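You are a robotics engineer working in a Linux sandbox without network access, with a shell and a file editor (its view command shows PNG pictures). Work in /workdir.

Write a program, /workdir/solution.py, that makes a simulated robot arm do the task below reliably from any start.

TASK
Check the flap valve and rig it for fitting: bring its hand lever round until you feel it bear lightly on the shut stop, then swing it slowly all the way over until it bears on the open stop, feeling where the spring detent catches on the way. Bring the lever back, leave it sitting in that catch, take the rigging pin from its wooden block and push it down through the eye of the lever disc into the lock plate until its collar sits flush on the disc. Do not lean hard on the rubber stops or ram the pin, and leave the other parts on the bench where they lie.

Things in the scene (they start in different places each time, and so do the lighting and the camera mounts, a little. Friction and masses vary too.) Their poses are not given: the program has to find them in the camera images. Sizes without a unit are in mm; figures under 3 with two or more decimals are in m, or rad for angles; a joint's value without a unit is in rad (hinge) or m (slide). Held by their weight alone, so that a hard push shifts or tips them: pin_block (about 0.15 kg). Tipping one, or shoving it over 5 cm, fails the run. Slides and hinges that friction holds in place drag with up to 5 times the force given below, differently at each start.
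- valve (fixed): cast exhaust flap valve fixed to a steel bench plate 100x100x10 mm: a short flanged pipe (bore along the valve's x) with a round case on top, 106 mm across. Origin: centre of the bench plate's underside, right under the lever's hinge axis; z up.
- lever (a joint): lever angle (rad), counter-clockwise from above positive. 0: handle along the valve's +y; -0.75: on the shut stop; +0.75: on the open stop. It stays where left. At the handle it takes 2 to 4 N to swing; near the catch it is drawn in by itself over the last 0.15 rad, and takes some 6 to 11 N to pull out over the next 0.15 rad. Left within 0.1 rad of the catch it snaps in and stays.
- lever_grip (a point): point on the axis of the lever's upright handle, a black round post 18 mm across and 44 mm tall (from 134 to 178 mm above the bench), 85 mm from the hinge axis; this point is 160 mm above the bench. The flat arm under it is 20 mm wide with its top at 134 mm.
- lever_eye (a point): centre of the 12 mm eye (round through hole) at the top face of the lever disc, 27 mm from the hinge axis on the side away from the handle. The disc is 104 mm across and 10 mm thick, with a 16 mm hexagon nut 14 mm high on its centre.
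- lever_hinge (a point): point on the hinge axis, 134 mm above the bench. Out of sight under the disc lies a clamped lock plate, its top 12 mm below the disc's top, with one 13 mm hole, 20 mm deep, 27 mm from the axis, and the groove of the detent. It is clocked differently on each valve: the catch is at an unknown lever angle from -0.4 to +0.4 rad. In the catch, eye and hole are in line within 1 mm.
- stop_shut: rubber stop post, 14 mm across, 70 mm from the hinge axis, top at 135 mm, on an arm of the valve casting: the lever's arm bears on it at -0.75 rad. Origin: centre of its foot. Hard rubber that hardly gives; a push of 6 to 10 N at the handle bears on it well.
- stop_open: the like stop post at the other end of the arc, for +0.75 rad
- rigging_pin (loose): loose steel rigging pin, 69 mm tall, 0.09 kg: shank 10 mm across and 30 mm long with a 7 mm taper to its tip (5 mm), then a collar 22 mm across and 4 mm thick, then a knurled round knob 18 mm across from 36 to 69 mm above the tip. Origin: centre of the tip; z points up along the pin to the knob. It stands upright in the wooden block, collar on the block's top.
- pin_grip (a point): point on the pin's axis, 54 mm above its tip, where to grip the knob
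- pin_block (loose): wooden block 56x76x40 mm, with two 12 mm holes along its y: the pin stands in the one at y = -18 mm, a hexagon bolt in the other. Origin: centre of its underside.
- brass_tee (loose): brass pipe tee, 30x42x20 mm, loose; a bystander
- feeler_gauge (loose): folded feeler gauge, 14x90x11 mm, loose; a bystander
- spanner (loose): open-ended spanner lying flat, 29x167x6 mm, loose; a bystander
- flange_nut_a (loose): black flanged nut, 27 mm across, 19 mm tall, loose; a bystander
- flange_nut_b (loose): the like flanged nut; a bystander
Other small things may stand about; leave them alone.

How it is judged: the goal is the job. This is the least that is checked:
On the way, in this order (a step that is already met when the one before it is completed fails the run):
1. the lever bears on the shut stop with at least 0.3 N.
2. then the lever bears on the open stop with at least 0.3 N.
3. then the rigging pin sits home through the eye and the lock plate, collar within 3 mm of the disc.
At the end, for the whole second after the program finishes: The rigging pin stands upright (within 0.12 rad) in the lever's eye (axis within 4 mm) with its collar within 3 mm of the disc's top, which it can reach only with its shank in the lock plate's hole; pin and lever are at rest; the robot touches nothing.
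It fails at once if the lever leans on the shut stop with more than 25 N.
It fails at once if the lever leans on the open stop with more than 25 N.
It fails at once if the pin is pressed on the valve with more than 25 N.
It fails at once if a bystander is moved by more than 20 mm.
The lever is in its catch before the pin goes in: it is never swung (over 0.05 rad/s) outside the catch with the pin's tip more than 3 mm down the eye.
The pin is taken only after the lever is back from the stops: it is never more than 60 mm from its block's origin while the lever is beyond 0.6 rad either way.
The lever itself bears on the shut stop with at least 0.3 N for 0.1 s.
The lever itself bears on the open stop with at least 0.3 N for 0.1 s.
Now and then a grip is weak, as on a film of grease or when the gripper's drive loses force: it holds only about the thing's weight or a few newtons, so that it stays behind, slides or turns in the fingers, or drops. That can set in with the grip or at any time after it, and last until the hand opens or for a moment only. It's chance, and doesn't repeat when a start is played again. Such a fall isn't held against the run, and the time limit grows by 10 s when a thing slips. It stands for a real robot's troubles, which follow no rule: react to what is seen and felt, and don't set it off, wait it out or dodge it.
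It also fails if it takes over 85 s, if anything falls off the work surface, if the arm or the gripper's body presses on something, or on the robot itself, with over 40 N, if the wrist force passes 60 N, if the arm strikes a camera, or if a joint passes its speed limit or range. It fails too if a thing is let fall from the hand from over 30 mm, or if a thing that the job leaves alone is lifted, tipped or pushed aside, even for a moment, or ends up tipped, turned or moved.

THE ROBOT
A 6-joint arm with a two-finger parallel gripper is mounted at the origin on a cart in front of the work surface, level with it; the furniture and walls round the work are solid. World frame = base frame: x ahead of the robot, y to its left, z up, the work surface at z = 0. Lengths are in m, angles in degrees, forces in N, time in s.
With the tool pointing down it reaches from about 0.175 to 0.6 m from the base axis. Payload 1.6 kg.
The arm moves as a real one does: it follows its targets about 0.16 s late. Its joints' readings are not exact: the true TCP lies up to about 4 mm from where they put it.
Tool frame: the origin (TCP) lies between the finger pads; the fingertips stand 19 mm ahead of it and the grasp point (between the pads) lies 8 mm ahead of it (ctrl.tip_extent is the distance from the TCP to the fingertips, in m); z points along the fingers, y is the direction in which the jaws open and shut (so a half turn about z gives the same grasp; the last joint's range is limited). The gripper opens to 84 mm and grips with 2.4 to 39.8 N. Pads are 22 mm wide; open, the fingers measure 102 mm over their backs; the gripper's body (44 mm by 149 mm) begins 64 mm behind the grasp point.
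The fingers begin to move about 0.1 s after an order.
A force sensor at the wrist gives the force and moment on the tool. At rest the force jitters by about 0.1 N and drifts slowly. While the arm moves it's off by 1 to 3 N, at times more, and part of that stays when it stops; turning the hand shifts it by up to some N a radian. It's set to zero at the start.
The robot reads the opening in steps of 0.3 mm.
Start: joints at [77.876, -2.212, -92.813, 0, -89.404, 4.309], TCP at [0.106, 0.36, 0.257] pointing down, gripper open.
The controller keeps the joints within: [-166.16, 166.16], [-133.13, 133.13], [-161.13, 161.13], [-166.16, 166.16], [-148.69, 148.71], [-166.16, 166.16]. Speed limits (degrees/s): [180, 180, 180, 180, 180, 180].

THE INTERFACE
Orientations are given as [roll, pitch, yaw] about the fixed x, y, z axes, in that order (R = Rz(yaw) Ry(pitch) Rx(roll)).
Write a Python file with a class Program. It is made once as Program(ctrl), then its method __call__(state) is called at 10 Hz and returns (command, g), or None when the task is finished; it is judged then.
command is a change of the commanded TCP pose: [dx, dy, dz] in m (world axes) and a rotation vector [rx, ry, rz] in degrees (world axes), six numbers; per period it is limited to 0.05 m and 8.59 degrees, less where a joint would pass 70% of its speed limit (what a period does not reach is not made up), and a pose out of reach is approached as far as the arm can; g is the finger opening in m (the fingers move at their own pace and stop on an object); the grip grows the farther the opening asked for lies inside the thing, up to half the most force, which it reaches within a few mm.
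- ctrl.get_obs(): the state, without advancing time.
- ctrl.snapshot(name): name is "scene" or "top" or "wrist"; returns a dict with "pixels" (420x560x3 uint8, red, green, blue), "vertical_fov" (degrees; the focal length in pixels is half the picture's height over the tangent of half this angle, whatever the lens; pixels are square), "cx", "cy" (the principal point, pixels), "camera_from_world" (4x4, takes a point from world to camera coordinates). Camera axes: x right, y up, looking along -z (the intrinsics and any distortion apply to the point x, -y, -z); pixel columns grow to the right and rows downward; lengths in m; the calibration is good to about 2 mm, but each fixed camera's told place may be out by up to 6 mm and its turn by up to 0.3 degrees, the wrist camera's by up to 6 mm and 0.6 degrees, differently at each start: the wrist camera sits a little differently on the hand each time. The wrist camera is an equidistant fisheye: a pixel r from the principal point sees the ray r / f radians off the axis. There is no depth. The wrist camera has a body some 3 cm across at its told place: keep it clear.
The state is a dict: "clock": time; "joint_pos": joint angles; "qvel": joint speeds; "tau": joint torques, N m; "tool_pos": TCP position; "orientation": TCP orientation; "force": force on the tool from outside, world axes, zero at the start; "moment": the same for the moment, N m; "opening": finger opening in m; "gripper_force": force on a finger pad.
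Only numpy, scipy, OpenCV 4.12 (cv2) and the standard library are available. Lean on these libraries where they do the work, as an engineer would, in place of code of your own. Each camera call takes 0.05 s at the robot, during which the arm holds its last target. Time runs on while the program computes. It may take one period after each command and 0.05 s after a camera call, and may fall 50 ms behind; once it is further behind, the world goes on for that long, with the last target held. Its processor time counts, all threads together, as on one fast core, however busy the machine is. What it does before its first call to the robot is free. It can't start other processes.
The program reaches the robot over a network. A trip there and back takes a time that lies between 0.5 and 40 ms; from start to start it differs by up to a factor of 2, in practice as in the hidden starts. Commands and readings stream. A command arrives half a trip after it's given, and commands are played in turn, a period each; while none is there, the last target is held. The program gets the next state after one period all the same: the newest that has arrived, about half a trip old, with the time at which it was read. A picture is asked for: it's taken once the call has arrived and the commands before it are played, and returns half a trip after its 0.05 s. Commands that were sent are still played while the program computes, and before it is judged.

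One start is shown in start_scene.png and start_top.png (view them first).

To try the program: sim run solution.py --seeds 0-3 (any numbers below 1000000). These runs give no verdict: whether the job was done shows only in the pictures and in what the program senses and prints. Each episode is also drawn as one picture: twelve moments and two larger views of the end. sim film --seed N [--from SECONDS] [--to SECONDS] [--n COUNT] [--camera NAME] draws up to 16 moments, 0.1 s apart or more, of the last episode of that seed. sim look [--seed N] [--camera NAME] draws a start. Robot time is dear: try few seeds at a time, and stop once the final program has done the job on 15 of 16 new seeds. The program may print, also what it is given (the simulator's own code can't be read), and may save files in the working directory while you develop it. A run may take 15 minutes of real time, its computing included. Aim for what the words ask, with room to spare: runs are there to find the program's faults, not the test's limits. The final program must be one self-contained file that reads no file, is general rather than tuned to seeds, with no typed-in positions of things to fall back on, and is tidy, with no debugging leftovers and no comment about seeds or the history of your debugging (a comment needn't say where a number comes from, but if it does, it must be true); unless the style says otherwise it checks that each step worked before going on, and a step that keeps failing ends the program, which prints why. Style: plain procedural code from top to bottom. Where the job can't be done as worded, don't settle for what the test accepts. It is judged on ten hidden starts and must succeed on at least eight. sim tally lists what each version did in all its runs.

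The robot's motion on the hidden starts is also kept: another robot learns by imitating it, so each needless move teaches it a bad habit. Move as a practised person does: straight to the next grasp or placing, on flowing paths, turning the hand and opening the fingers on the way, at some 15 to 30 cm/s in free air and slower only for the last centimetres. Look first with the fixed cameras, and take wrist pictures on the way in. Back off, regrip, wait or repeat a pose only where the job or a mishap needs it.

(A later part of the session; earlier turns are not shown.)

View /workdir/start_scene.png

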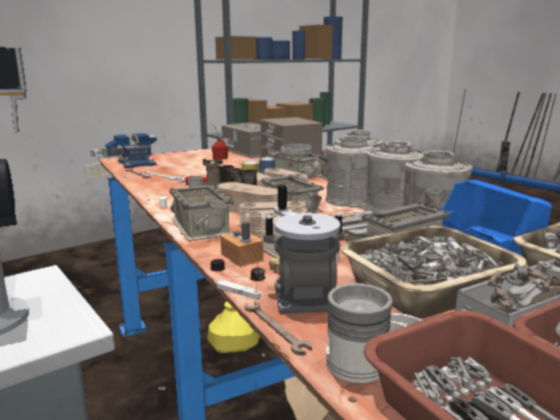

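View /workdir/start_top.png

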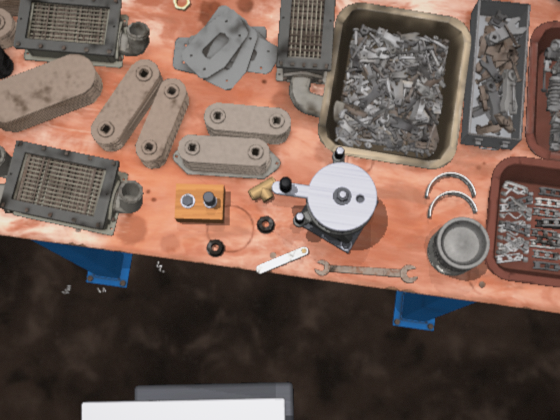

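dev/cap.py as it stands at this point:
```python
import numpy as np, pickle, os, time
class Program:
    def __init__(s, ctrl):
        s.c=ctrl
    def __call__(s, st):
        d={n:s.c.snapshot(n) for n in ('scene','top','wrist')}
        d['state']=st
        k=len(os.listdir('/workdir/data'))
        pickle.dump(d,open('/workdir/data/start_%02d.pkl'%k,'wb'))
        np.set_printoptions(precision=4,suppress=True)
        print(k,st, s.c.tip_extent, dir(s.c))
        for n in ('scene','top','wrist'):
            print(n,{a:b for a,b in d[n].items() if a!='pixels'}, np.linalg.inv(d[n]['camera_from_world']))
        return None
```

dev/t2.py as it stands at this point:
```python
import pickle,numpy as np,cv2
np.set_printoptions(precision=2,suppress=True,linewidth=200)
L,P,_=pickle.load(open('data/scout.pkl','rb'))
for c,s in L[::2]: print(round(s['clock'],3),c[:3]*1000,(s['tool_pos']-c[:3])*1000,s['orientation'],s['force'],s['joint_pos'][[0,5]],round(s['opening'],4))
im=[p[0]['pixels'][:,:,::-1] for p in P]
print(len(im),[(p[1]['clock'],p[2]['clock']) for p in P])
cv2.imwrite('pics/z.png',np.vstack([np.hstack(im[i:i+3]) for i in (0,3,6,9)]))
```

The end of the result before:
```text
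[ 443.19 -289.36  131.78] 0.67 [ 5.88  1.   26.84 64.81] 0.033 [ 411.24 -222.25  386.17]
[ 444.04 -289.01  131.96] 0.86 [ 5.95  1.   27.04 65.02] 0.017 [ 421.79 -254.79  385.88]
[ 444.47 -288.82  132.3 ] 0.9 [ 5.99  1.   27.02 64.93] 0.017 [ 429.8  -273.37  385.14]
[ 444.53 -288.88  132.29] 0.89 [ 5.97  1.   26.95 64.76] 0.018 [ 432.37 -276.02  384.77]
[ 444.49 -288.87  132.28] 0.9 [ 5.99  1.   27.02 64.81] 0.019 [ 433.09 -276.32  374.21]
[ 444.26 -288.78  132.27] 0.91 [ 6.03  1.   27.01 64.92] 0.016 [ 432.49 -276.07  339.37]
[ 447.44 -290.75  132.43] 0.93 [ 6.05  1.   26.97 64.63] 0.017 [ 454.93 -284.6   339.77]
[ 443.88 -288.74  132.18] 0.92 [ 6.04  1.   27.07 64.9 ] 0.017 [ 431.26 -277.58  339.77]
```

```bash
cd /workdir; cat > dev/exp_body.py <<'E'
from types import SimpleNamespace
from collections import deque
DT=0.1
def wrap(a): return (a+np.pi)%(2*np.pi)-np.pi
def bearing(v): return np.arctan2(v[1],v[0])
def attitude(p): return Rotation.from_euler('xyz',[np.pi,p[4],p[3]])
def step(rig,pose):
    cmd=np.r_[pose[:3]-rig.pose[:3],(attitude(pose)*attitude(rig.pose).inv()).as_rotvec(degrees=True)]
    rig.pose=np.array(pose)
    rig.state=yield cmd,rig.grip
def wait(rig,T):
    for _ in range(round(T/DT)): yield from step(rig,rig.pose)
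def glide(rig,goal,speed,stop=False):
    if not rig.trail: rig.trail.extend([rig.pose]*4)
    a=rig.trail[-1];d=goal-a
    n=max(1,round(max(np.linalg.norm(d[:3])/speed,abs(d[3:]).max()/1.3)/DT))
    for s in list(np.arange(1,n+1)/n)+[1]*(3*stop):
        rig.trail.append(a+d*s)
        yield from step(rig,np.mean(rig.trail,0))
    if stop: rig.trail.clear()
def wrist(rig):
    v=take(rig.ctrl.snapshot('wrist'),True);v['log']=np.log(v['rgb'].astype(np.float32)+10)
    v['told']=v['pose'].copy()
    fix=np.eye(4);fix[:3,3]=rig.mount[:3];fix[:3,:3]=Rotation.from_rotvec(rig.mount[3:]).as_matrix()
    v['pose']=v['pose']@fix
    return v
def see_disc(rig,valve,lever,reach):
    v=wrist(rig);z=valve.z
    c=coarse(v,grid(valve.hinge,reach,0.002),DISC_R,z,0.003)
    c,r,q=fit_circle(v,c,DISC_R,z,0.004)
    e=coarse(v,c-EYE_ARM*r/DISC_R*unit(lever+np.arange(-.3,.3,.02)),EYE_R,z,0.0012)
    e,re,qe=fit_circle(v,e,EYE_R,z,0.002,36)
    o=v['pose'][:3,3]
    rig.sights.append((v['told'],v['pose'][:3,:3].T@(np.r_[c,z]-o)*DISC_R/r))
    A=[np.diag(1/np.array([.003]*3+[.006]*3+[1,1,.002]))];b=[A[0]@np.r_[np.zeros(6),valve.hinge,DISC_Z]]
    for T,p in rig.sights:
        R=T[:3,:3]
        A.append(np.c_[R,R@np.cross(np.eye(3),p).T,-np.eye(3)]/.0005);b.append(-(T[:3,3]+R@p)/.0005)
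    x=np.linalg.lstsq(np.vstack(A),np.concatenate(b),rcond=None)[0]
    rig.mount,valve.hinge,valve.z=x[:6],x[6:8],x[8]
    ang=lever+wrap(bearing(c-e)-lever)
    print('disc',round(q,2),round(qe,2),(x*1e3).round(1),round(ang-valve.mid,3),round(lever-valve.mid,3))
    return ang
def force(rig):
    R=Rotation.from_euler('xyz',rig.state['orientation'],degrees=True).as_matrix()
    return rig.state['force']-(R-rig.R0)@rig.bias-rig.zero
def tare(rig,fit=False):
    R=Rotation.from_euler('xyz',rig.state['orientation'],degrees=True).as_matrix()
    if fit: rig.bias=np.linalg.lstsq(R-rig.R0,rig.state['force'],rcond=0.2)[0]
    rig.zero=rig.zero+force(rig)
def hpose(valve,a,z):
    return np.r_[valve.hinge+(HANDLE_ARM+valve.give)*unit(a),z,a-np.pi+valve.skew,0]
def swing(rig,valve,to,rate,limit=None,looks=()):
    d=np.sign(to-valve.cmd);v=0
    k=0
    while d*(to-valve.cmd)>1e-6:
        v=min(rate,v+0.15);k+=1
        valve.cmd+=d*min(v*DT,abs(to-valve.cmd))
        f=force(rig);a=bearing(rig.state['tool_pos'][:2]-valve.hinge)
        valve.give+=np.clip(f[:2]@unit(a)*0.00005,-.0005,.0005)
        yield from step(rig,hpose(valve,valve.cmd,0.168))
        f=force(rig);a=bearing(rig.state['tool_pos'][:2]-valve.hinge)
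        ft=f[:2]@unit(a+np.pi/2)
        print('sw %.2f cmd %.3f a %.3f ft %.1f fr %.1f fz %.1f op %.1f gf %.1f'%(rig.state['clock'],valve.cmd-valve.mid,a-valve.mid,ft,f[:2]@unit(a),f[2],rig.state['opening']*1e3,rig.state['gripper_force']))
        valve.log.append((a,ft))
        if k in looks: see_disc(rig,valve,a,0.004)
        if -d*ft>(limit or 18): return
def job(ctrl):
    st=ctrl.get_obs()
    rig=SimpleNamespace(ctrl=ctrl,state=st,pose=np.array([.106,.36,.257,np.radians(73.567),0]),grip=0.05,trail=deque(maxlen=4),mount=np.zeros(6),sights=[],
        R0=Rotation.from_euler('xyz',st['orientation'],degrees=True).as_matrix(),bias=np.zeros(3),zero=np.zeros(3))
    v=take(ctrl.snapshot('top'),False)
    h,l,m,_,_=find_valve(v);pin,sc=find_pin(v)
    valve=SimpleNamespace(hinge=h,z=DISC_Z,mid=m,give=0,skew=0,log=[])
    shut=hpose(valve,m-.8,0)
    valve.skew=max(0,bearing(shut)-shut[3]-np.radians(158))
    print(h,l,m,pin,valve.skew)
    yield from glide(rig,hpose(valve,l,0.235),0.28)
    yield from glide(rig,hpose(valve,l,0.22),0.08)
    l=see_disc(rig,valve,l,0.022)
    yield from glide(rig,hpose(valve,l,0.168),0.1,True)
    yield from wait(rig,.3)
    tare(rig,True);print(rig.bias,rig.zero)
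    rig.grip=0.016
    for i in range(8):
        yield from wait(rig,.1);print(rig.state['opening'],rig.state['gripper_force'],force(rig))
    see_disc(rig,valve,l,0.004)
    valve.cmd=l
    yield from swing(rig,valve,m-.62,0.35,looks=(8,16,24))
    yield from swing(rig,valve,m-.9,0.06,limit=8)
    for i in range(5):
        yield from wait(rig,.1);print(rig.state['opening'],force(rig),np.linalg.norm(force(rig)))
    see_disc(rig,valve,m-.75,0.004)
    valve.log=[]
    yield from swing(rig,valve,m+.62,0.3,looks=(20,))
    log=np.array(valve.log)
    yield from swing(rig,valve,m+.9,0.06,limit=8)
    for i in range(5):
        yield from wait(rig,.1);print(rig.state['opening'],force(rig),np.linalg.norm(force(rig)))
    see_disc(rig,valve,m+.75,0.004)
    cs=m+np.arange(-.45,.45,.005)
    c=cs[np.argmax([np.sum((log[:,1]-np.median(log[:,1]))*-np.sin(np.pi*np.clip((log[:,0]-c)/.15,-1,1))) for c in cs])]
    print('catch',c-m)
    yield from swing(rig,valve,c,0.35)
    yield from wait(rig,.3)
    see_disc(rig,valve,c,0.004)
    rig.grip=0.045
    yield from wait(rig,.4)
    yield from glide(rig,hpose(valve,c,0.22),0.15)
    c=see_disc(rig,valve,c,0.004)
    yaw=max(c-np.pi,bearing(pin)-np.radians(158))
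    pin=pin+valve.hinge-h
    yield from glide(rig,np.r_[pin,0.2,yaw,0],0.25)
    yield from glide(rig,np.r_[pin,0.12,yaw,0],0.15,True)
    yield from wait(rig,.3)
    v=wrist(rig)
    red=(v['log'][...,0]-v['log'][...,2])
    cands=grid(pin,0.012,0.0005);dz=valve.z-DISC_Z
    inner=np.concatenate([ring(cands,.008,KNOB_TOP+dz),ring(cands,.010,.043+dz)],1)
    s=sample(v,np.clip(red,0.1,0.4),inner).mean(1)
    p2=cands[np.argmin(s)];print('pin',pin,p2);pin=p2
    yield from glide(rig,np.r_[pin,0.10,yaw,0],0.1)
    yield from glide(rig,np.r_[pin,0.072,yaw,0],0.08,True)
    yield from wait(rig,.3)
    wrist(rig);tare(rig)
    rig.grip=0.008
    for i in range(7):
        yield from wait(rig,.1);print(rig.state['opening'],rig.state['gripper_force'],force(rig))
    wrist(rig)
    yield from glide(rig,np.r_[pin,0.11,yaw,0],0.1)
    yield from glide(rig,np.r_[pin,0.265,yaw,0],0.25)
    wrist(rig)
    eye=valve.hinge-EYE_ARM*unit(c)
    yield from glide(rig,np.r_[eye,0.265,yaw,0],0.25)
    yield from glide(rig,np.r_[eye,0.205,yaw,0],0.1,True)
    yield from wait(rig,.4)
    wrist(rig);tare(rig)
    for i in range(60):
        yield from step(rig,rig.pose-[0,0,0.001,0,0])
        f=force(rig);print('in',rig.pose[2].round(4),rig.state['tool_pos'].round(4),f.round(1))
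        if f[2]>5:break
    for i in range(4):
        yield from wait(rig,.1);print(rig.state['tool_pos'].round(4),force(rig))
    wrist(rig)
    rig.grip=0.04
    yield from wait(rig,.5)
    yield from glide(rig,rig.pose+[0,0,0.06,0,0],0.1,True)
    wrist(rig)
class Program:
    def __init__(s,ctrl): s.j=job(ctrl);s.first=True
    def __call__(s,st):
        try:
            if s.first: s.first=False;return next(s.j)
            return s.j.send(st)
        except StopIteration: return None
E
cat > dev/logwrap.py <<'E'

import pickle as _pk, os as _os
_Inner=Program
class _Ctl:
    def __init__(s,c,log): s.c=c;s.log=log;s.tip_extent=c.tip_extent
    def get_obs(s): return s.c.get_obs()
    def snapshot(s,n):
        r=s.c.snapshot(n);s.log['pics'].append((n,r,len(s.log['states'])));return r
class Program:
    def __init__(s,ctrl):
        s.log=dict(pics=[],states=[],cmds=[],out=[])
        globals()['print']=lambda *a:s.log['out'].append(' '.join(map(str,a)))
        s.p=_Inner(_Ctl(ctrl,s.log))
    def __call__(s,st):
        s.log['states'].append(st)
        try: r=s.p(st)
        except Exception:
            import traceback;print(traceback.format_exc());r=None
        s.log['cmds'].append(r)
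        if r is None:
            import builtins
            k=len([f for f in _os.listdir('/workdir/data') if f.startswith('run_')])
            _pk.dump(s.log,open('/workdir/data/run_%03d.pkl'%k,'wb'))
            open('/workdir/data/out_%03d.txt'%k,'w').write('\n'.join(s.log['out']))
            builtins.print('log',k);builtins.print('\n'.join(s.log['out'][-40:]))
        return r
E
cat > dev/sheet.py <<'E'
import pickle,sys,cv2,numpy as np
L=pickle.load(open('data/run_%03d.pkl'%int(sys.argv[1]),'rb'))
im=[p[1]['pixels'][:,:,::-1].copy() for p in L['pics']]
for i,a in enumerate(im): cv2.putText(a,'%d t=%.1f'%(i,L['states'][L['pics'][i][2]-1]['clock']),(5,410),0,.6,(0,255,0),1)
if len(sys.argv)>2: im=eval('im[%s]'%sys.argv[2])
im+= [im[0]*0]*(-len(im)%3)
cv2.imwrite('pics/z.png',np.vstack([np.hstack(im[i:i+3]) for i in range(0,len(im),3)]))
E
cat dev/vis.py dev/exp_body.py dev/logwrap.py > dev/exp.py; sim run dev/exp.py --seeds 0 | head -5; cat data/out_000.txt; python3 dev/sheet.py 0 -12:
```

View /workdir/pics/z.png

```text
seed 0: ran (39.15 s)
  peaks (forces smoothed over 0.04 s; joint_speed as a share of its limit): {'wrist_N': 12.79, 'joint_speed': 0.3}
  printed:
    log 0
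    in 0.197 [ 0.4269 -0.3142  0.199 ] [-0.2  0.  -0.1]
[ 0.44984601 -0.29279616] 1.1344640137963142 0.6244640137963144 [ 0.46086823 -0.04148685] 0.036470908649731015
disc 0.88 1.0 [-0.000e+00  4.000e-01 -1.300e+00  1.000e-01 -1.000e-01 -0.000e+00
  4.437e+02 -2.890e+02  1.334e+02] 0.511 0.51
[ 3.73505329 -0.28952235 -0.0178175 ] [-0.00061765 -0.00060572 -0.16911322]
0.049874999999999996 0.0 [-0.02103225 -0.05220722  0.18533027]
0.044175 0.0 [ 0.03404191 -0.16062132  0.23179944]
0.0342 0.0 [ 0.17958478 -0.22606831  0.20988157]
0.02337 0.0 [ 0.05011197 -0.11963689 -0.06497109]
0.017384999999999998 19.91882282086806 [ 5.53240869 -2.63683781 -2.30457059]
0.017384999999999998 19.915378000900432 [ 5.59380193 -2.49150958 -2.65616149]
0.017384999999999998 19.91569225503568 [ 5.33058087 -2.75601804 -2.46987633]
0.017384999999999998 19.915672680217966 [ 5.6434899  -2.54280452 -2.4770108 ]
disc 0.89 1.0 [-5.000e-01  3.000e-01 -1.200e+00 -4.000e-01 -6.000e-01 -3.000e-01
  4.443e+02 -2.890e+02  1.334e+02] 0.513 0.511
sw 4.89 cmd 0.496 a 0.491 ft -6.1 fr 0.1 fz -2.6 op 17.4 gf 19.9
sw 4.99 cmd 0.466 a 0.490 ft -5.6 fr 0.2 fz -0.3 op 17.4 gf 19.9
sw 5.09 cmd 0.431 a 0.489 ft -1.9 fr -0.2 fz 0.4 op 17.4 gf 19.9
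sw 5.19 cmd 0.396 a 0.485 ft 0.2 fr -1.0 fz 1.4 op 17.4 gf 19.9
sw 5.29 cmd 0.361 a 0.469 ft 2.5 fr -1.2 fz 2.0 op 17.4 gf 19.9
sw 5.39 cmd 0.326 a 0.431 ft 2.4 fr -0.9 fz 1.7 op 17.4 gf 19.9
sw 5.49 cmd 0.291 a 0.396 ft 1.8 fr -1.2 fz 2.6 op 17.4 gf 19.9
sw 5.59 cmd 0.256 a 0.360 ft 2.1 fr -1.7 fz 2.2 op 17.4 gf 19.9
disc 0.87 1.0 [-1.300e+00 -1.300e+00 -1.600e+00  9.000e-01 -1.000e+00 -2.000e-01
  4.447e+02 -2.911e+02  1.334e+02] 0.383 0.36
sw 5.76 cmd 0.221 a 0.321 ft 2.2 fr -1.3 fz 2.3 op 17.4 gf 19.9
sw 5.86 cmd 0.186 a 0.282 ft 4.0 fr -1.1 fz 2.8 op 17.4 gf 19.9
sw 5.96 cmd 0.151 a 0.248 ft 6.5 fr -1.3 fz 3.8 op 17.4 gf 19.9
sw 6.06 cmd 0.116 a 0.223 ft 8.2 fr -2.2 fz 4.7 op 17.4 gf 19.9
sw 6.16 cmd 0.081 a 0.197 ft 9.3 fr -3.4 fz 5.1 op 17.4 gf 19.9
sw 6.26 cmd 0.046 a 0.160 ft 9.4 fr -2.9 fz 5.6 op 17.4 gf 19.9
sw 6.36 cmd 0.011 a 0.128 ft 7.9 fr -3.1 fz 4.7 op 17.4 gf 19.9
sw 6.46 cmd -0.024 a 0.087 ft 7.0 fr -2.7 fz 3.7 op 17.4 gf 19.9
disc 0.87 1.0 [-1.500e+00 -2.400e+00 -1.800e+00  1.700e+00 -3.000e-01  4.000e-01
  4.444e+02 -2.923e+02  1.335e+02] 0.099 0.087
sw 6.62 cmd -0.059 a 0.047 ft 6.7 fr -2.4 fz 4.0 op 17.4 gf 19.9
sw 6.72 cmd -0.094 a 0.012 ft 4.4 fr -0.8 fz 3.1 op 17.4 gf 19.9
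sw 6.83 cmd -0.129 a -0.026 ft 4.4 fr -0.1 fz 2.9 op 17.4 gf 19.9
sw 6.92 cmd -0.164 a -0.058 ft 5.8 fr -0.4 fz 3.4 op 17.4 gf 19.9
sw 7.03 cmd -0.199 a -0.092 ft 5.0 fr 0.2 fz 3.0 op 17.4 gf 19.9
sw 7.12 cmd -0.234 a -0.126 ft 5.2 fr -0.2 fz 3.3 op 17.4 gf 19.9
sw 7.22 cmd -0.269 a -0.158 ft 5.5 fr 0.1 fz 2.5 op 17.4 gf 19.9
sw 7.33 cmd -0.304 a -0.191 ft 5.1 fr 0.8 fz 2.3 op 17.4 gf 19.9
disc 0.87 1.0 [  -1.5   -2.6   -1.9    1.8    0.     0.6  444.2 -292.6  133.5] -0.187 -0.191
sw 7.48 cmd -0.339 a -0.234 ft 5.7 fr 0.3 fz 2.3 op 17.4 gf 19.9
sw 7.58 cmd -0.374 a -0.264 ft 5.2 fr 1.6 fz 1.6 op 17.4 gf 19.9
sw 7.68 cmd -0.409 a -0.296 ft 5.1 fr 0.6 fz 2.4 op 17.4 gf 19.9
sw 7.78 cmd -0.444 a -0.328 ft 5.3 fr 1.4 fz 2.0 op 17.4 gf 19.9
sw 7.88 cmd -0.479 a -0.361 ft 5.2 fr 1.1 fz 2.5 op 17.4 gf 19.9
sw 7.98 cmd -0.514 a -0.394 ft 5.0 fr 0.8 fz 1.2 op 17.4 gf 19.9
sw 8.08 cmd -0.549 a -0.428 ft 5.1 fr 1.6 fz 1.5 op 17.4 gf 19.9
sw 8.18 cmd -0.584 a -0.463 ft 4.7 fr 1.3 fz 1.9 op 17.4 gf 19.9
sw 8.28 cmd -0.619 a -0.497 ft 4.4 fr 1.5 fz 1.6 op 17.4 gf 19.9
sw 8.38 cmd -0.620 a -0.529 ft 4.6 fr 1.6 fz 1.6 op 17.4 gf 19.9
sw 8.48 cmd -0.626 a -0.553 ft 4.8 fr 3.2 fz 0.7 op 17.4 gf 19.9
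sw 8.58 cmd -0.632 a -0.566 ft 4.9 fr 3.2 fz 0.7 op 17.4 gf 19.9
sw 8.68 cmd -0.638 a -0.576 ft 4.4 fr 2.7 fz 0.7 op 17.4 gf 19.9
sw 8.78 cmd -0.644 a -0.582 ft 4.9 fr 3.3 fz 0.2 op 17.4 gf 19.9
sw 8.88 cmd -0.650 a -0.589 ft 4.5 fr 2.9 fz 0.4 op 17.4 gf 19.9
sw 8.98 cmd -0.656 a -0.595 ft 4.2 fr 2.4 fz 1.3 op 17.4 gf 19.9
sw 9.08 cmd -0.662 a -0.601 ft 4.5 fr 2.1 fz 0.5 op 17.4 gf 19.9
sw 9.18 cmd -0.668 a -0.608 ft 4.5 fr 2.4 fz 0.7 op 17.4 gf 19.9
sw 9.28 cmd -0.674 a -0.614 ft 4.4 fr 2.2 fz 1.3 op 17.4 gf 19.9
sw 9.38 cmd -0.680 a -0.620 ft 4.9 fr 2.0 fz 0.8 op 17.4 gf 19.9
sw 9.48 cmd -0.686 a -0.627 ft 4.7 fr 2.1 fz 0.8 op 17.4 gf 19.9
sw 9.58 cmd -0.692 a -0.635 ft 4.5 fr 2.0 fz 1.3 op 17.4 gf 19.9
sw 9.68 cmd -0.698 a -0.641 ft 4.5 fr 2.1 fz 1.0 op 17.4 gf 19.9
sw 9.78 cmd -0.704 a -0.649 ft 4.6 fr 2.1 fz 0.4 op 17.4 gf 19.9
sw 9.88 cmd -0.710 a -0.657 ft 4.4 fr 2.1 fz 1.0 op 17.4 gf 19.9
sw 9.98 cmd -0.716 a -0.664 ft 4.7 fr 1.7 fz 0.8 op 17.4 gf 19.9
sw 10.08 cmd -0.722 a -0.670 ft 5.2 fr 2.1 fz 0.3 op 17.4 gf 19.9
sw 10.18 cmd -0.728 a -0.677 ft 4.9 fr 2.1 fz 0.7 op 17.4 gf 19.9
sw 10.28 cmd -0.734 a -0.683 ft 4.7 fr 1.6 fz 1.1 op 17.4 gf 19.9
sw 10.38 cmd -0.740 a -0.689 ft 5.0 fr 1.4 fz 0.5 op 17.4 gf 19.9
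sw 10.48 cmd -0.746 a -0.696 ft 5.0 fr 1.9 fz 0.9 op 17.4 gf 19.9
sw 10.58 cmd -0.752 a -0.702 ft 4.7 fr 1.2 fz 1.4 op 17.4 gf 19.9
sw 10.68 cmd -0.758 a -0.708 ft 5.1 fr 1.1 fz 1.1 op 17.4 gf 19.9
sw 10.78 cmd -0.764 a -0.714 ft 4.7 fr 0.9 fz 1.0 op 17.4 gf 19.9
sw 10.88 cmd -0.770 a -0.720 ft 4.9 fr 0.8 fz 1.8 op 17.4 gf 19.9
sw 10.98 cmd -0.776 a -0.726 ft 5.1 fr 0.9 fz 1.1 op 17.4 gf 19.9
sw 11.08 cmd -0.782 a -0.732 ft 4.9 fr 1.0 fz 0.5 op 17.4 gf 19.9
sw 11.18 cmd -0.788 a -0.739 ft 5.1 fr 0.6 fz 1.2 op 17.4 gf 19.9
sw 11.28 cmd -0.794 a -0.745 ft 4.8 fr 0.5 fz 1.2 op 17.4 gf 19.9
sw 11.38 cmd -0.800 a -0.749 ft 5.2 fr 0.4 fz 0.7 op 17.4 gf 19.9
sw 11.48 cmd -0.806 a -0.750 ft 5.9 fr 0.4 fz 1.4 op 17.4 gf 19.9
sw 11.58 cmd -0.812 a -0.751 ft 6.2 fr -0.1 fz 1.4 op 17.4 gf 19.9
sw 11.68 cmd -0.818 a -0.751 ft 6.8 fr -0.1 fz 1.8 op 17.4 gf 19.9
sw 11.78 cmd -0.824 a -0.752 ft 7.1 fr -0.2 fz 2.1 op 17.4 gf 19.9
sw 11.88 cmd -0.830 a -0.752 ft 7.3 fr -0.8 fz 1.5 op 17.4 gf 19.9
sw 11.98 cmd -0.836 a -0.753 ft 8.0 fr -0.7 fz 2.5 op 17.4 gf 19.9
sw 12.08 cmd -0.842 a -0.754 ft 8.1 fr -1.0 fz 1.9 op 17.4 gf 19.9
0.017384999999999998 [-0.15277519  8.79502872  2.56237337] 9.161966366937069
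0.017384999999999998 [-0.30185373  8.79463671  1.97579032] 9.018896716338539
0.017384999999999998 [-0.44550287  9.17823594  2.77278085] 9.598270749696272
0.017384999999999998 [-0.10589999  8.84086241  2.24899923] 9.12305104743177
0.017384999999999998 [-0.37621748  8.89005455  2.45367751] 9.230121495842123
disc 0.86 1.0 [-1.700e+00 -2.800e+00 -1.900e+00  2.100e+00  4.000e-01  9.000e-01
  4.441e+02 -2.928e+02  1.335e+02] -0.781 -0.75
sw 12.75 cmd -0.827 a -0.752 ft 8.4 fr -1.5 fz 1.8 op 17.4 gf 19.9
sw 12.85 cmd -0.797 a -0.752 ft 8.8 fr -1.6 fz 3.1 op 17.4 gf 19.9
sw 12.95 cmd -0.767 a -0.752 ft 8.6 fr -1.3 fz 2.0 op 17.4 gf 19.9
sw 13.05 cmd -0.737 a -0.751 ft 9.0 fr -1.3 fz 4.8 op 17.4 gf 19.9
sw 13.15 cmd -0.707 a -0.750 ft 6.8 fr 0.0 fz 5.2 op 17.4 gf 19.9
sw 13.25 cmd -0.677 a -0.748 ft 4.6 fr 0.6 fz 4.5 op 17.4 gf 19.9
sw 13.35 cmd -0.647 a -0.745 ft 2.4 fr 1.6 fz 4.3 op 17.4 gf 19.9
sw 13.45 cmd -0.617 a -0.741 ft -0.6 fr 1.9 fz 3.1 op 17.4 gf 19.9
sw 13.55 cmd -0.587 a -0.735 ft -2.7 fr 7.5 fz 0.2 op 17.4 gf 19.9
sw 13.65 cmd -0.557 a -0.718 ft -4.3 fr 8.6 fz -0.2 op 17.4 gf 19.9
sw 13.75 cmd -0.527 a -0.685 ft -3.5 fr 8.2 fz -0.2 op 17.4 gf 19.9
sw 13.85 cmd -0.497 a -0.654 ft -4.5 fr 7.6 fz 0.4 op 17.4 gf 19.9
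sw 13.95 cmd -0.467 a -0.624 ft -5.1 fr 6.7 fz 0.6 op 17.4 gf 19.9
sw 14.05 cmd -0.437 a -0.593 ft -4.1 fr 6.9 fz -0.3 op 17.4 gf 19.9
sw 14.15 cmd -0.407 a -0.563 ft -4.3 fr 6.7 fz 0.4 op 17.4 gf 19.9
sw 14.25 cmd -0.377 a -0.532 ft -5.5 fr 6.4 fz 0.6 op 17.4 gf 19.9
sw 14.35 cmd -0.347 a -0.500 ft -4.9 fr 6.4 fz -0.1 op 17.4 gf 19.9
sw 14.45 cmd -0.317 a -0.469 ft -5.3 fr 5.7 fz 0.1 op 17.4 gf 19.9
sw 14.55 cmd -0.287 a -0.438 ft -5.1 fr 5.5 fz 0.4 op 17.4 gf 19.9
sw 14.65 cmd -0.257 a -0.407 ft -5.7 fr 5.2 fz 0.5 op 17.4 gf 19.9
disc 0.87 1.0 [-1.700e+00 -2.800e+00 -1.900e+00  2.100e+00  4.000e-01  1.000e+00
  4.442e+02 -2.928e+02  1.335e+02] -0.408 -0.407
sw 14.82 cmd -0.227 a -0.362 ft -5.0 fr 4.6 fz 0.7 op 17.4 gf 19.9
sw 14.92 cmd -0.197 a -0.339 ft -5.8 fr 4.7 fz -0.1 op 17.4 gf 19.9
sw 15.02 cmd -0.167 a -0.310 ft -5.7 fr 4.0 fz -0.1 op 17.4 gf 19.9
sw 15.12 cmd -0.137 a -0.279 ft -5.5 fr 4.2 fz 0.4 op 17.4 gf 19.9
sw 15.22 cmd -0.107 a -0.247 ft -5.7 fr 4.1 fz 0.3 op 17.4 gf 19.9
sw 15.32 cmd -0.077 a -0.215 ft -5.8 fr 3.5 fz 0.5 op 17.4 gf 20.0
sw 15.42 cmd -0.047 a -0.183 ft -5.9 fr 3.5 fz 0.9 op 17.4 gf 20.0
sw 15.52 cmd -0.017 a -0.151 ft -5.6 fr 3.1 fz 0.5 op 17.4 gf 20.0
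sw 15.62 cmd 0.013 a -0.118 ft -5.9 fr 4.0 fz 0.8 op 17.4 gf 19.9
sw 15.72 cmd 0.043 a -0.086 ft -5.9 fr 3.3 fz 0.8 op 17.4 gf 20.0
sw 15.82 cmd 0.073 a -0.054 ft -5.8 fr 3.1 fz 0.5 op 17.4 gf 20.0
sw 15.92 cmd 0.103 a -0.020 ft -5.9 fr 2.7 fz -0.1 op 17.4 gf 19.9
sw 16.02 cmd 0.133 a 0.012 ft -5.7 fr 2.2 fz 0.4 op 17.4 gf 20.0
sw 16.12 cmd 0.163 a 0.049 ft -5.1 fr 1.8 fz 0.8 op 17.4 gf 19.9
sw 16.22 cmd 0.193 a 0.077 ft -6.5 fr 1.8 fz 0.1 op 17.4 gf 19.9
sw 16.32 cmd 0.223 a 0.118 ft -4.3 fr 1.3 fz 0.8 op 17.4 gf 19.9
sw 16.42 cmd 0.253 a 0.157 ft -5.5 fr 0.2 fz 0.6 op 17.4 gf 19.9
sw 16.52 cmd 0.283 a 0.197 ft -4.6 fr 0.5 fz 0.4 op 17.4 gf 19.9
sw 16.62 cmd 0.313 a 0.229 ft -6.6 fr -0.3 fz -1.6 op 17.4 gf 19.9
sw 16.72 cmd 0.343 a 0.250 ft -8.6 fr 0.4 fz -2.4 op 17.4 gf 19.9
sw 16.82 cmd 0.373 a 0.271 ft -10.9 fr 0.8 fz -2.7 op 17.4 gf 19.9
sw 16.92 cmd 0.403 a 0.309 ft -9.4 fr -0.1 fz -3.0 op 17.4 gf 19.9
sw 17.02 cmd 0.433 a 0.325 ft -13.5 fr 0.1 fz -3.8 op 17.4 gf 20.0
sw 17.12 cmd 0.463 a 0.375 ft -9.0 fr -0.5 fz -2.2 op 17.4 gf 19.9
sw 17.22 cmd 0.493 a 0.403 ft -9.7 fr -0.6 fz -2.8 op 17.4 gf 19.9
sw 17.32 cmd 0.523 a 0.439 ft -9.3 fr -1.0 fz -3.0 op 17.4 gf 19.9
sw 17.42 cmd 0.553 a 0.474 ft -7.9 fr -1.3 fz -3.2 op 17.4 gf 19.9
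sw 17.52 cmd 0.583 a 0.507 ft -8.1 fr -0.7 fz -3.4 op 17.4 gf 19.9
sw 17.62 cmd 0.613 a 0.538 ft -8.4 fr -1.2 fz -2.7 op 17.4 gf 19.9
sw 17.72 cmd 0.620 a 0.568 ft -7.2 fr -1.2 fz -2.9 op 17.4 gf 19.9
sw 17.82 cmd 0.626 a 0.588 ft -7.7 fr -1.9 fz -2.4 op 17.4 gf 19.9
sw 17.92 cmd 0.632 a 0.599 ft -7.5 fr -1.7 fz -2.5 op 17.4 gf 19.9
sw 18.02 cmd 0.638 a 0.607 ft -7.1 fr -1.9 fz -2.8 op 17.4 gf 19.9
sw 18.12 cmd 0.644 a 0.614 ft -7.7 fr -1.5 fz -2.8 op 17.4 gf 19.9
sw 18.22 cmd 0.650 a 0.620 ft -7.5 fr -2.5 fz -2.6 op 17.4 gf 19.9
sw 18.32 cmd 0.656 a 0.626 ft -7.6 fr -2.3 fz -2.6 op 17.4 gf 19.9
sw 18.42 cmd 0.662 a 0.632 ft -7.4 fr -2.0 fz -2.7 op 17.4 gf 19.9
sw 18.52 cmd 0.668 a 0.639 ft -7.4 fr -2.6 fz -2.6 op 17.4 gf 19.9
sw 18.62 cmd 0.674 a 0.645 ft -7.1 fr -2.4 fz -2.5 op 17.4 gf 19.9
sw 18.72 cmd 0.680 a 0.651 ft -7.4 fr -2.3 fz -2.8 op 17.4 gf 19.9
sw 18.82 cmd 0.686 a 0.657 ft -7.1 fr -2.3 fz -2.7 op 17.4 gf 19.9
sw 18.92 cmd 0.692 a 0.663 ft -7.4 fr -2.6 fz -2.9 op 17.4 gf 19.9
sw 19.02 cmd 0.698 a 0.669 ft -7.4 fr -2.9 fz -3.0 op 17.4 gf 19.9
sw 19.12 cmd 0.704 a 0.675 ft -7.2 fr -3.2 fz -2.5 op 17.4 gf 19.9
sw 19.22 cmd 0.710 a 0.682 ft -7.0 fr -2.9 fz -2.6 op 17.4 gf 19.9
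sw 19.32 cmd 0.716 a 0.688 ft -7.1 fr -3.1 fz -3.1 op 17.4 gf 19.9
sw 19.42 cmd 0.722 a 0.694 ft -7.1 fr -3.7 fz -2.7 op 17.4 gf 19.9
sw 19.52 cmd 0.728 a 0.700 ft -7.0 fr -3.6 fz -2.6 op 17.4 gf 19.9
sw 19.62 cmd 0.734 a 0.706 ft -7.1 fr -3.3 fz -2.8 op 17.4 gf 19.9
sw 19.72 cmd 0.740 a 0.712 ft -6.6 fr -4.1 fz -2.6 op 17.4 gf 19.9
sw 19.82 cmd 0.746 a 0.718 ft -6.7 fr -3.8 fz -2.6 op 17.4 gf 19.9
sw 19.92 cmd 0.752 a 0.723 ft -7.0 fr -3.2 fz -2.8 op 17.4 gf 19.9
sw 20.02 cmd 0.758 a 0.729 ft -6.8 fr -3.0 fz -3.0 op 17.4 gf 19.9
sw 20.12 cmd 0.764 a 0.736 ft -6.7 fr -2.9 fz -2.7 op 17.4 gf 19.9
sw 20.22 cmd 0.770 a 0.741 ft -6.6 fr -2.8 fz -2.6 op 17.4 gf 19.9
sw 20.32 cmd 0.776 a 0.747 ft -6.9 fr -3.0 fz -2.6 op 17.4 gf 19.9
sw 20.42 cmd 0.782 a 0.753 ft -6.7 fr -2.8 fz -2.7 op 17.4 gf 19.9
sw 20.52 cmd 0.788 a 0.759 ft -6.6 fr -3.0 fz -2.5 op 17.4 gf 19.9
sw 20.62 cmd 0.794 a 0.761 ft -7.7 fr -3.0 fz -3.1 op 17.4 gf 19.9
sw 20.72 cmd 0.800 a 0.763 ft -8.3 fr -3.3 fz -3.3 op 17.4 gf 19.9
0.017384999999999998 [ 8.33669217 -5.04933295 -3.41284368] 10.326843736225404
0.017384999999999998 [ 8.21539988 -5.03050511 -3.67256899] 10.309536357114554
0.017384999999999998 [ 8.44341852 -5.08489302 -3.35480144] 10.41163513181475
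0.017384999999999998 [ 8.59599128 -5.03912545 -3.8364118 ] 10.67716755049952
0.017384999999999998 [ 9.02923521 -5.40880244 -3.36689744] 11.05071176857539
disc 0.87 1.0 [  -1.9   -2.9   -2.     1.8    1.2    1.3  444.  -292.8  133.5] 0.764 0.75
catch 0.23000000000000065
sw 21.38 cmd 0.785 a 0.764 ft -9.4 fr -3.6 fz -3.2 op 17.4 gf 19.9
sw 21.48 cmd 0.755 a 0.763 ft -9.4 fr -3.5 fz -3.5 op 17.4 gf 19.9
sw 21.57 cmd 0.720 a 0.763 ft -8.1 fr -3.0 fz -5.4 op 17.4 gf 19.9
sw 21.68 cmd 0.685 a 0.760 ft -3.4 fr -2.2 fz -3.4 op 17.4 gf 19.9
sw 21.77 cmd 0.650 a 0.754 ft 0.1 fr -0.8 fz -1.0 op 17.4 gf 19.9
sw 21.88 cmd 0.615 a 0.746 ft 1.9 fr -0.9 fz -0.7 op 17.4 gf 19.9
sw 21.98 cmd 0.580 a 0.712 ft 2.2 fr 0.1 fz -0.2 op 17.4 gf 19.9
sw 22.07 cmd 0.545 a 0.677 ft 1.6 fr -0.1 fz -0.5 op 17.4 gf 19.9
sw 22.18 cmd 0.510 a 0.642 ft 2.0 fr -0.3 fz -0.7 op 17.4 gf 19.9
sw 22.27 cmd 0.475 a 0.607 ft 2.2 fr -0.3 fz -0.5 op 17.4 gf 19.9
sw 22.38 cmd 0.440 a 0.572 ft 1.8 fr 0.4 fz -0.8 op 17.4 gf 19.9
sw 22.48 cmd 0.405 a 0.535 ft 1.4 fr -0.7 fz -0.7 op 17.4 gf 19.9
sw 22.57 cmd 0.370 a 0.499 ft 1.7 fr -0.8 fz -0.7 op 17.4 gf 19.9
sw 22.68 cmd 0.335 a 0.460 ft 0.2 fr -1.0 fz -1.4 op 17.4 gf 19.9
sw 22.77 cmd 0.300 a 0.432 ft 1.6 fr -0.8 fz -2.6 op 17.4 gf 19.9
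sw 22.88 cmd 0.265 a 0.396 ft 1.4 fr 0.3 fz -1.3 op 17.4 gf 19.9
sw 22.98 cmd 0.230 a 0.361 ft 1.8 fr -0.5 fz -1.5 op 17.4 gf 19.9
disc 0.88 1.0 [  -1.9   -2.9   -2.     1.7    1.2    1.3  444.  -292.8  133.5] 0.281 0.23
disc 0.91 1.0 [  -1.9   -2.9   -2.     1.8    1.2    1.3  444.  -292.8  133.5] 0.261 0.23
pin [ 0.45505531 -0.04151518] [ 0.45305531 -0.04201518]
0.04503 0.0 [ 0.17598734 -0.10207035 -0.0693513 ]
0.039044999999999996 0.0 [ 0.08719669 -0.07571161 -0.01142067]
0.02907 0.0 [ 0.103592    0.03783604 -0.12402206]
0.018525 0.0 [ 0.00634289 -0.02620381 -0.11086072]
0.017384999999999998 19.8953515291214 [-0.31410159  0.01543848 -0.10983705]
0.017384999999999998 19.89534616470337 [-0.26237581 -0.23404497  0.18481695]
0.017384999999999998 19.895377457141876 [-0.05118487 -0.00762853  0.32232559]
in 0.204 [ 0.4272 -0.314   0.2055] [ 0.   0.1 -0.1]
in 0.203 [ 0.4272 -0.3139  0.2049] [0.3 0.1 0.1]
in 0.202 [ 0.4271 -0.3141  0.204 ] [-0.1  0.1 -0.2]
in 0.201 [ 0.4269 -0.3143  0.203 ] [-0.   0.1  0.1]
in 0.2 [ 0.4269 -0.3143  0.202 ] [-0.1  0.2 -0.1]
in 0.199 [ 0.427  -0.3142  0.201 ] [ 0.2  0.1 -0.2]
in 0.198 [ 0.4269 -0.3142  0.2   ] [ 0.2 -0.1 -0.3]
in 0.197 [ 0.4269 -0.3142  0.199 ] [-0.2  0.  -0.1]
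in 0.196 [ 0.4269 -0.3142  0.198 ] [-0.   0.1 -0.3]
in 0.195 [ 0.427  -0.3142  0.197 ] [ 0.1 -0.2 -0.1]
in 0.194 [ 0.4269 -0.3142  0.196 ] [ 0.  0. -0.]
in 0.193 [ 0.4269 -0.3142  0.195 ] [ 0.1 -0.   0.1]
in 0.192 [ 0.427  -0.3142  0.194 ] [ 0.  -0.1 -0.2]
in 0.191 [ 0.4269 -0.3142  0.193 ] [-0.3 -0.  -0.2]
in 0.19 [ 0.4269 -0.3142  0.192 ] [0.2 0.3 0.1]
in 0.189 [ 0.427  -0.3142  0.191 ] [0.4 0.3 0.1]
in 0.188 [ 0.4269 -0.3142  0.19  ] [ 0.2 -0.2  0.1]
in 0.187 [ 0.4269 -0.3142  0.189 ] [ 0.  -0.1 -0.1]
in 0.186 [ 0.4269 -0.3142  0.188 ] [-0.1  0.  -0.3]
in 0.185 [ 0.4269 -0.3142  0.187 ] [ 0.2  0.1 -0.3]
in 0.184 [ 0.4269 -0.3142  0.186 ] [ 0.3  0.1 -0.1]
in 0.183 [ 0.4269 -0.3142  0.185 ] [ 0.4 -0.1  0.1]
in 0.182 [ 0.4269 -0.3142  0.184 ] [ 0.  -0.3  0.2]
in 0.181 [ 0.4269 -0.3142  0.183 ] [-0.3  0.   0.2]
in 0.18 [ 0.4269 -0.3142  0.182 ] [0.1 0.  0. ]
in 0.179 [ 0.4269 -0.3142  0.181 ] [-0.2  0.  -0.2]
in 0.178 [ 0.4269 -0.3142  0.18  ] [ 0.1 -0.1 -0.6]
in 0.177 [ 0.4269 -0.3142  0.179 ] [-0.3 -0.2 -0.1]
in 0.176 [ 0.4269 -0.3142  0.178 ] [0.2 0.1 0.1]
in 0.175 [ 0.4269 -0.3142  0.177 ] [-0.1  0.1 -0.1]
in 0.174 [ 0.4269 -0.3142  0.176 ] [-0.  -0.1  0.2]
in 0.173 [ 0.4269 -0.3142  0.175 ] [-0.1  0.1 -0. ]
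in 0.172 [ 0.4269 -0.3142  0.174 ] [-0.   0.2 -0.2]
in 0.171 [ 0.4269 -0.3142  0.173 ] [ 0.  -0.1 -0.5]
in 0.17 [ 0.4269 -0.3142  0.172 ] [ 0.4 -0.1 -0.2]
in 0.169 [ 0.4269 -0.3142  0.171 ] [-0.1 -0.  -0.3]
in 0.168 [ 0.4269 -0.3142  0.17  ] [-0.1 -0.1 -0.1]
in 0.167 [ 0.4269 -0.3142  0.169 ] [-0.1 -0.1 -0.2]
in 0.166 [ 0.4269 -0.3142  0.168 ] [-0.  -0.1 -0.1]
in 0.165 [ 0.4269 -0.3142  0.167 ] [-0.1 -0.  -0.1]
in 0.164 [ 0.4269 -0.3143  0.1663] [-0.1  0.   0.4]
in 0.163 [ 0.4269 -0.3143  0.1662] [-0.1  0.1  2.8]
in 0.162 [ 0.4269 -0.3144  0.1662] [-0.7  0.7  5.8]
[ 0.4271 -0.3145  0.1662] [-1.10133731  0.67493     8.18237051]
[ 0.4271 -0.3145  0.1661] [-1.31963712  1.12859128  9.23898433]
[ 0.4271 -0.3145  0.1661] [-1.54980943  1.17818137  9.62038535]
[ 0.4271 -0.3145  0.1661] [-1.45385397  1.30886953  9.5629643 ]
```

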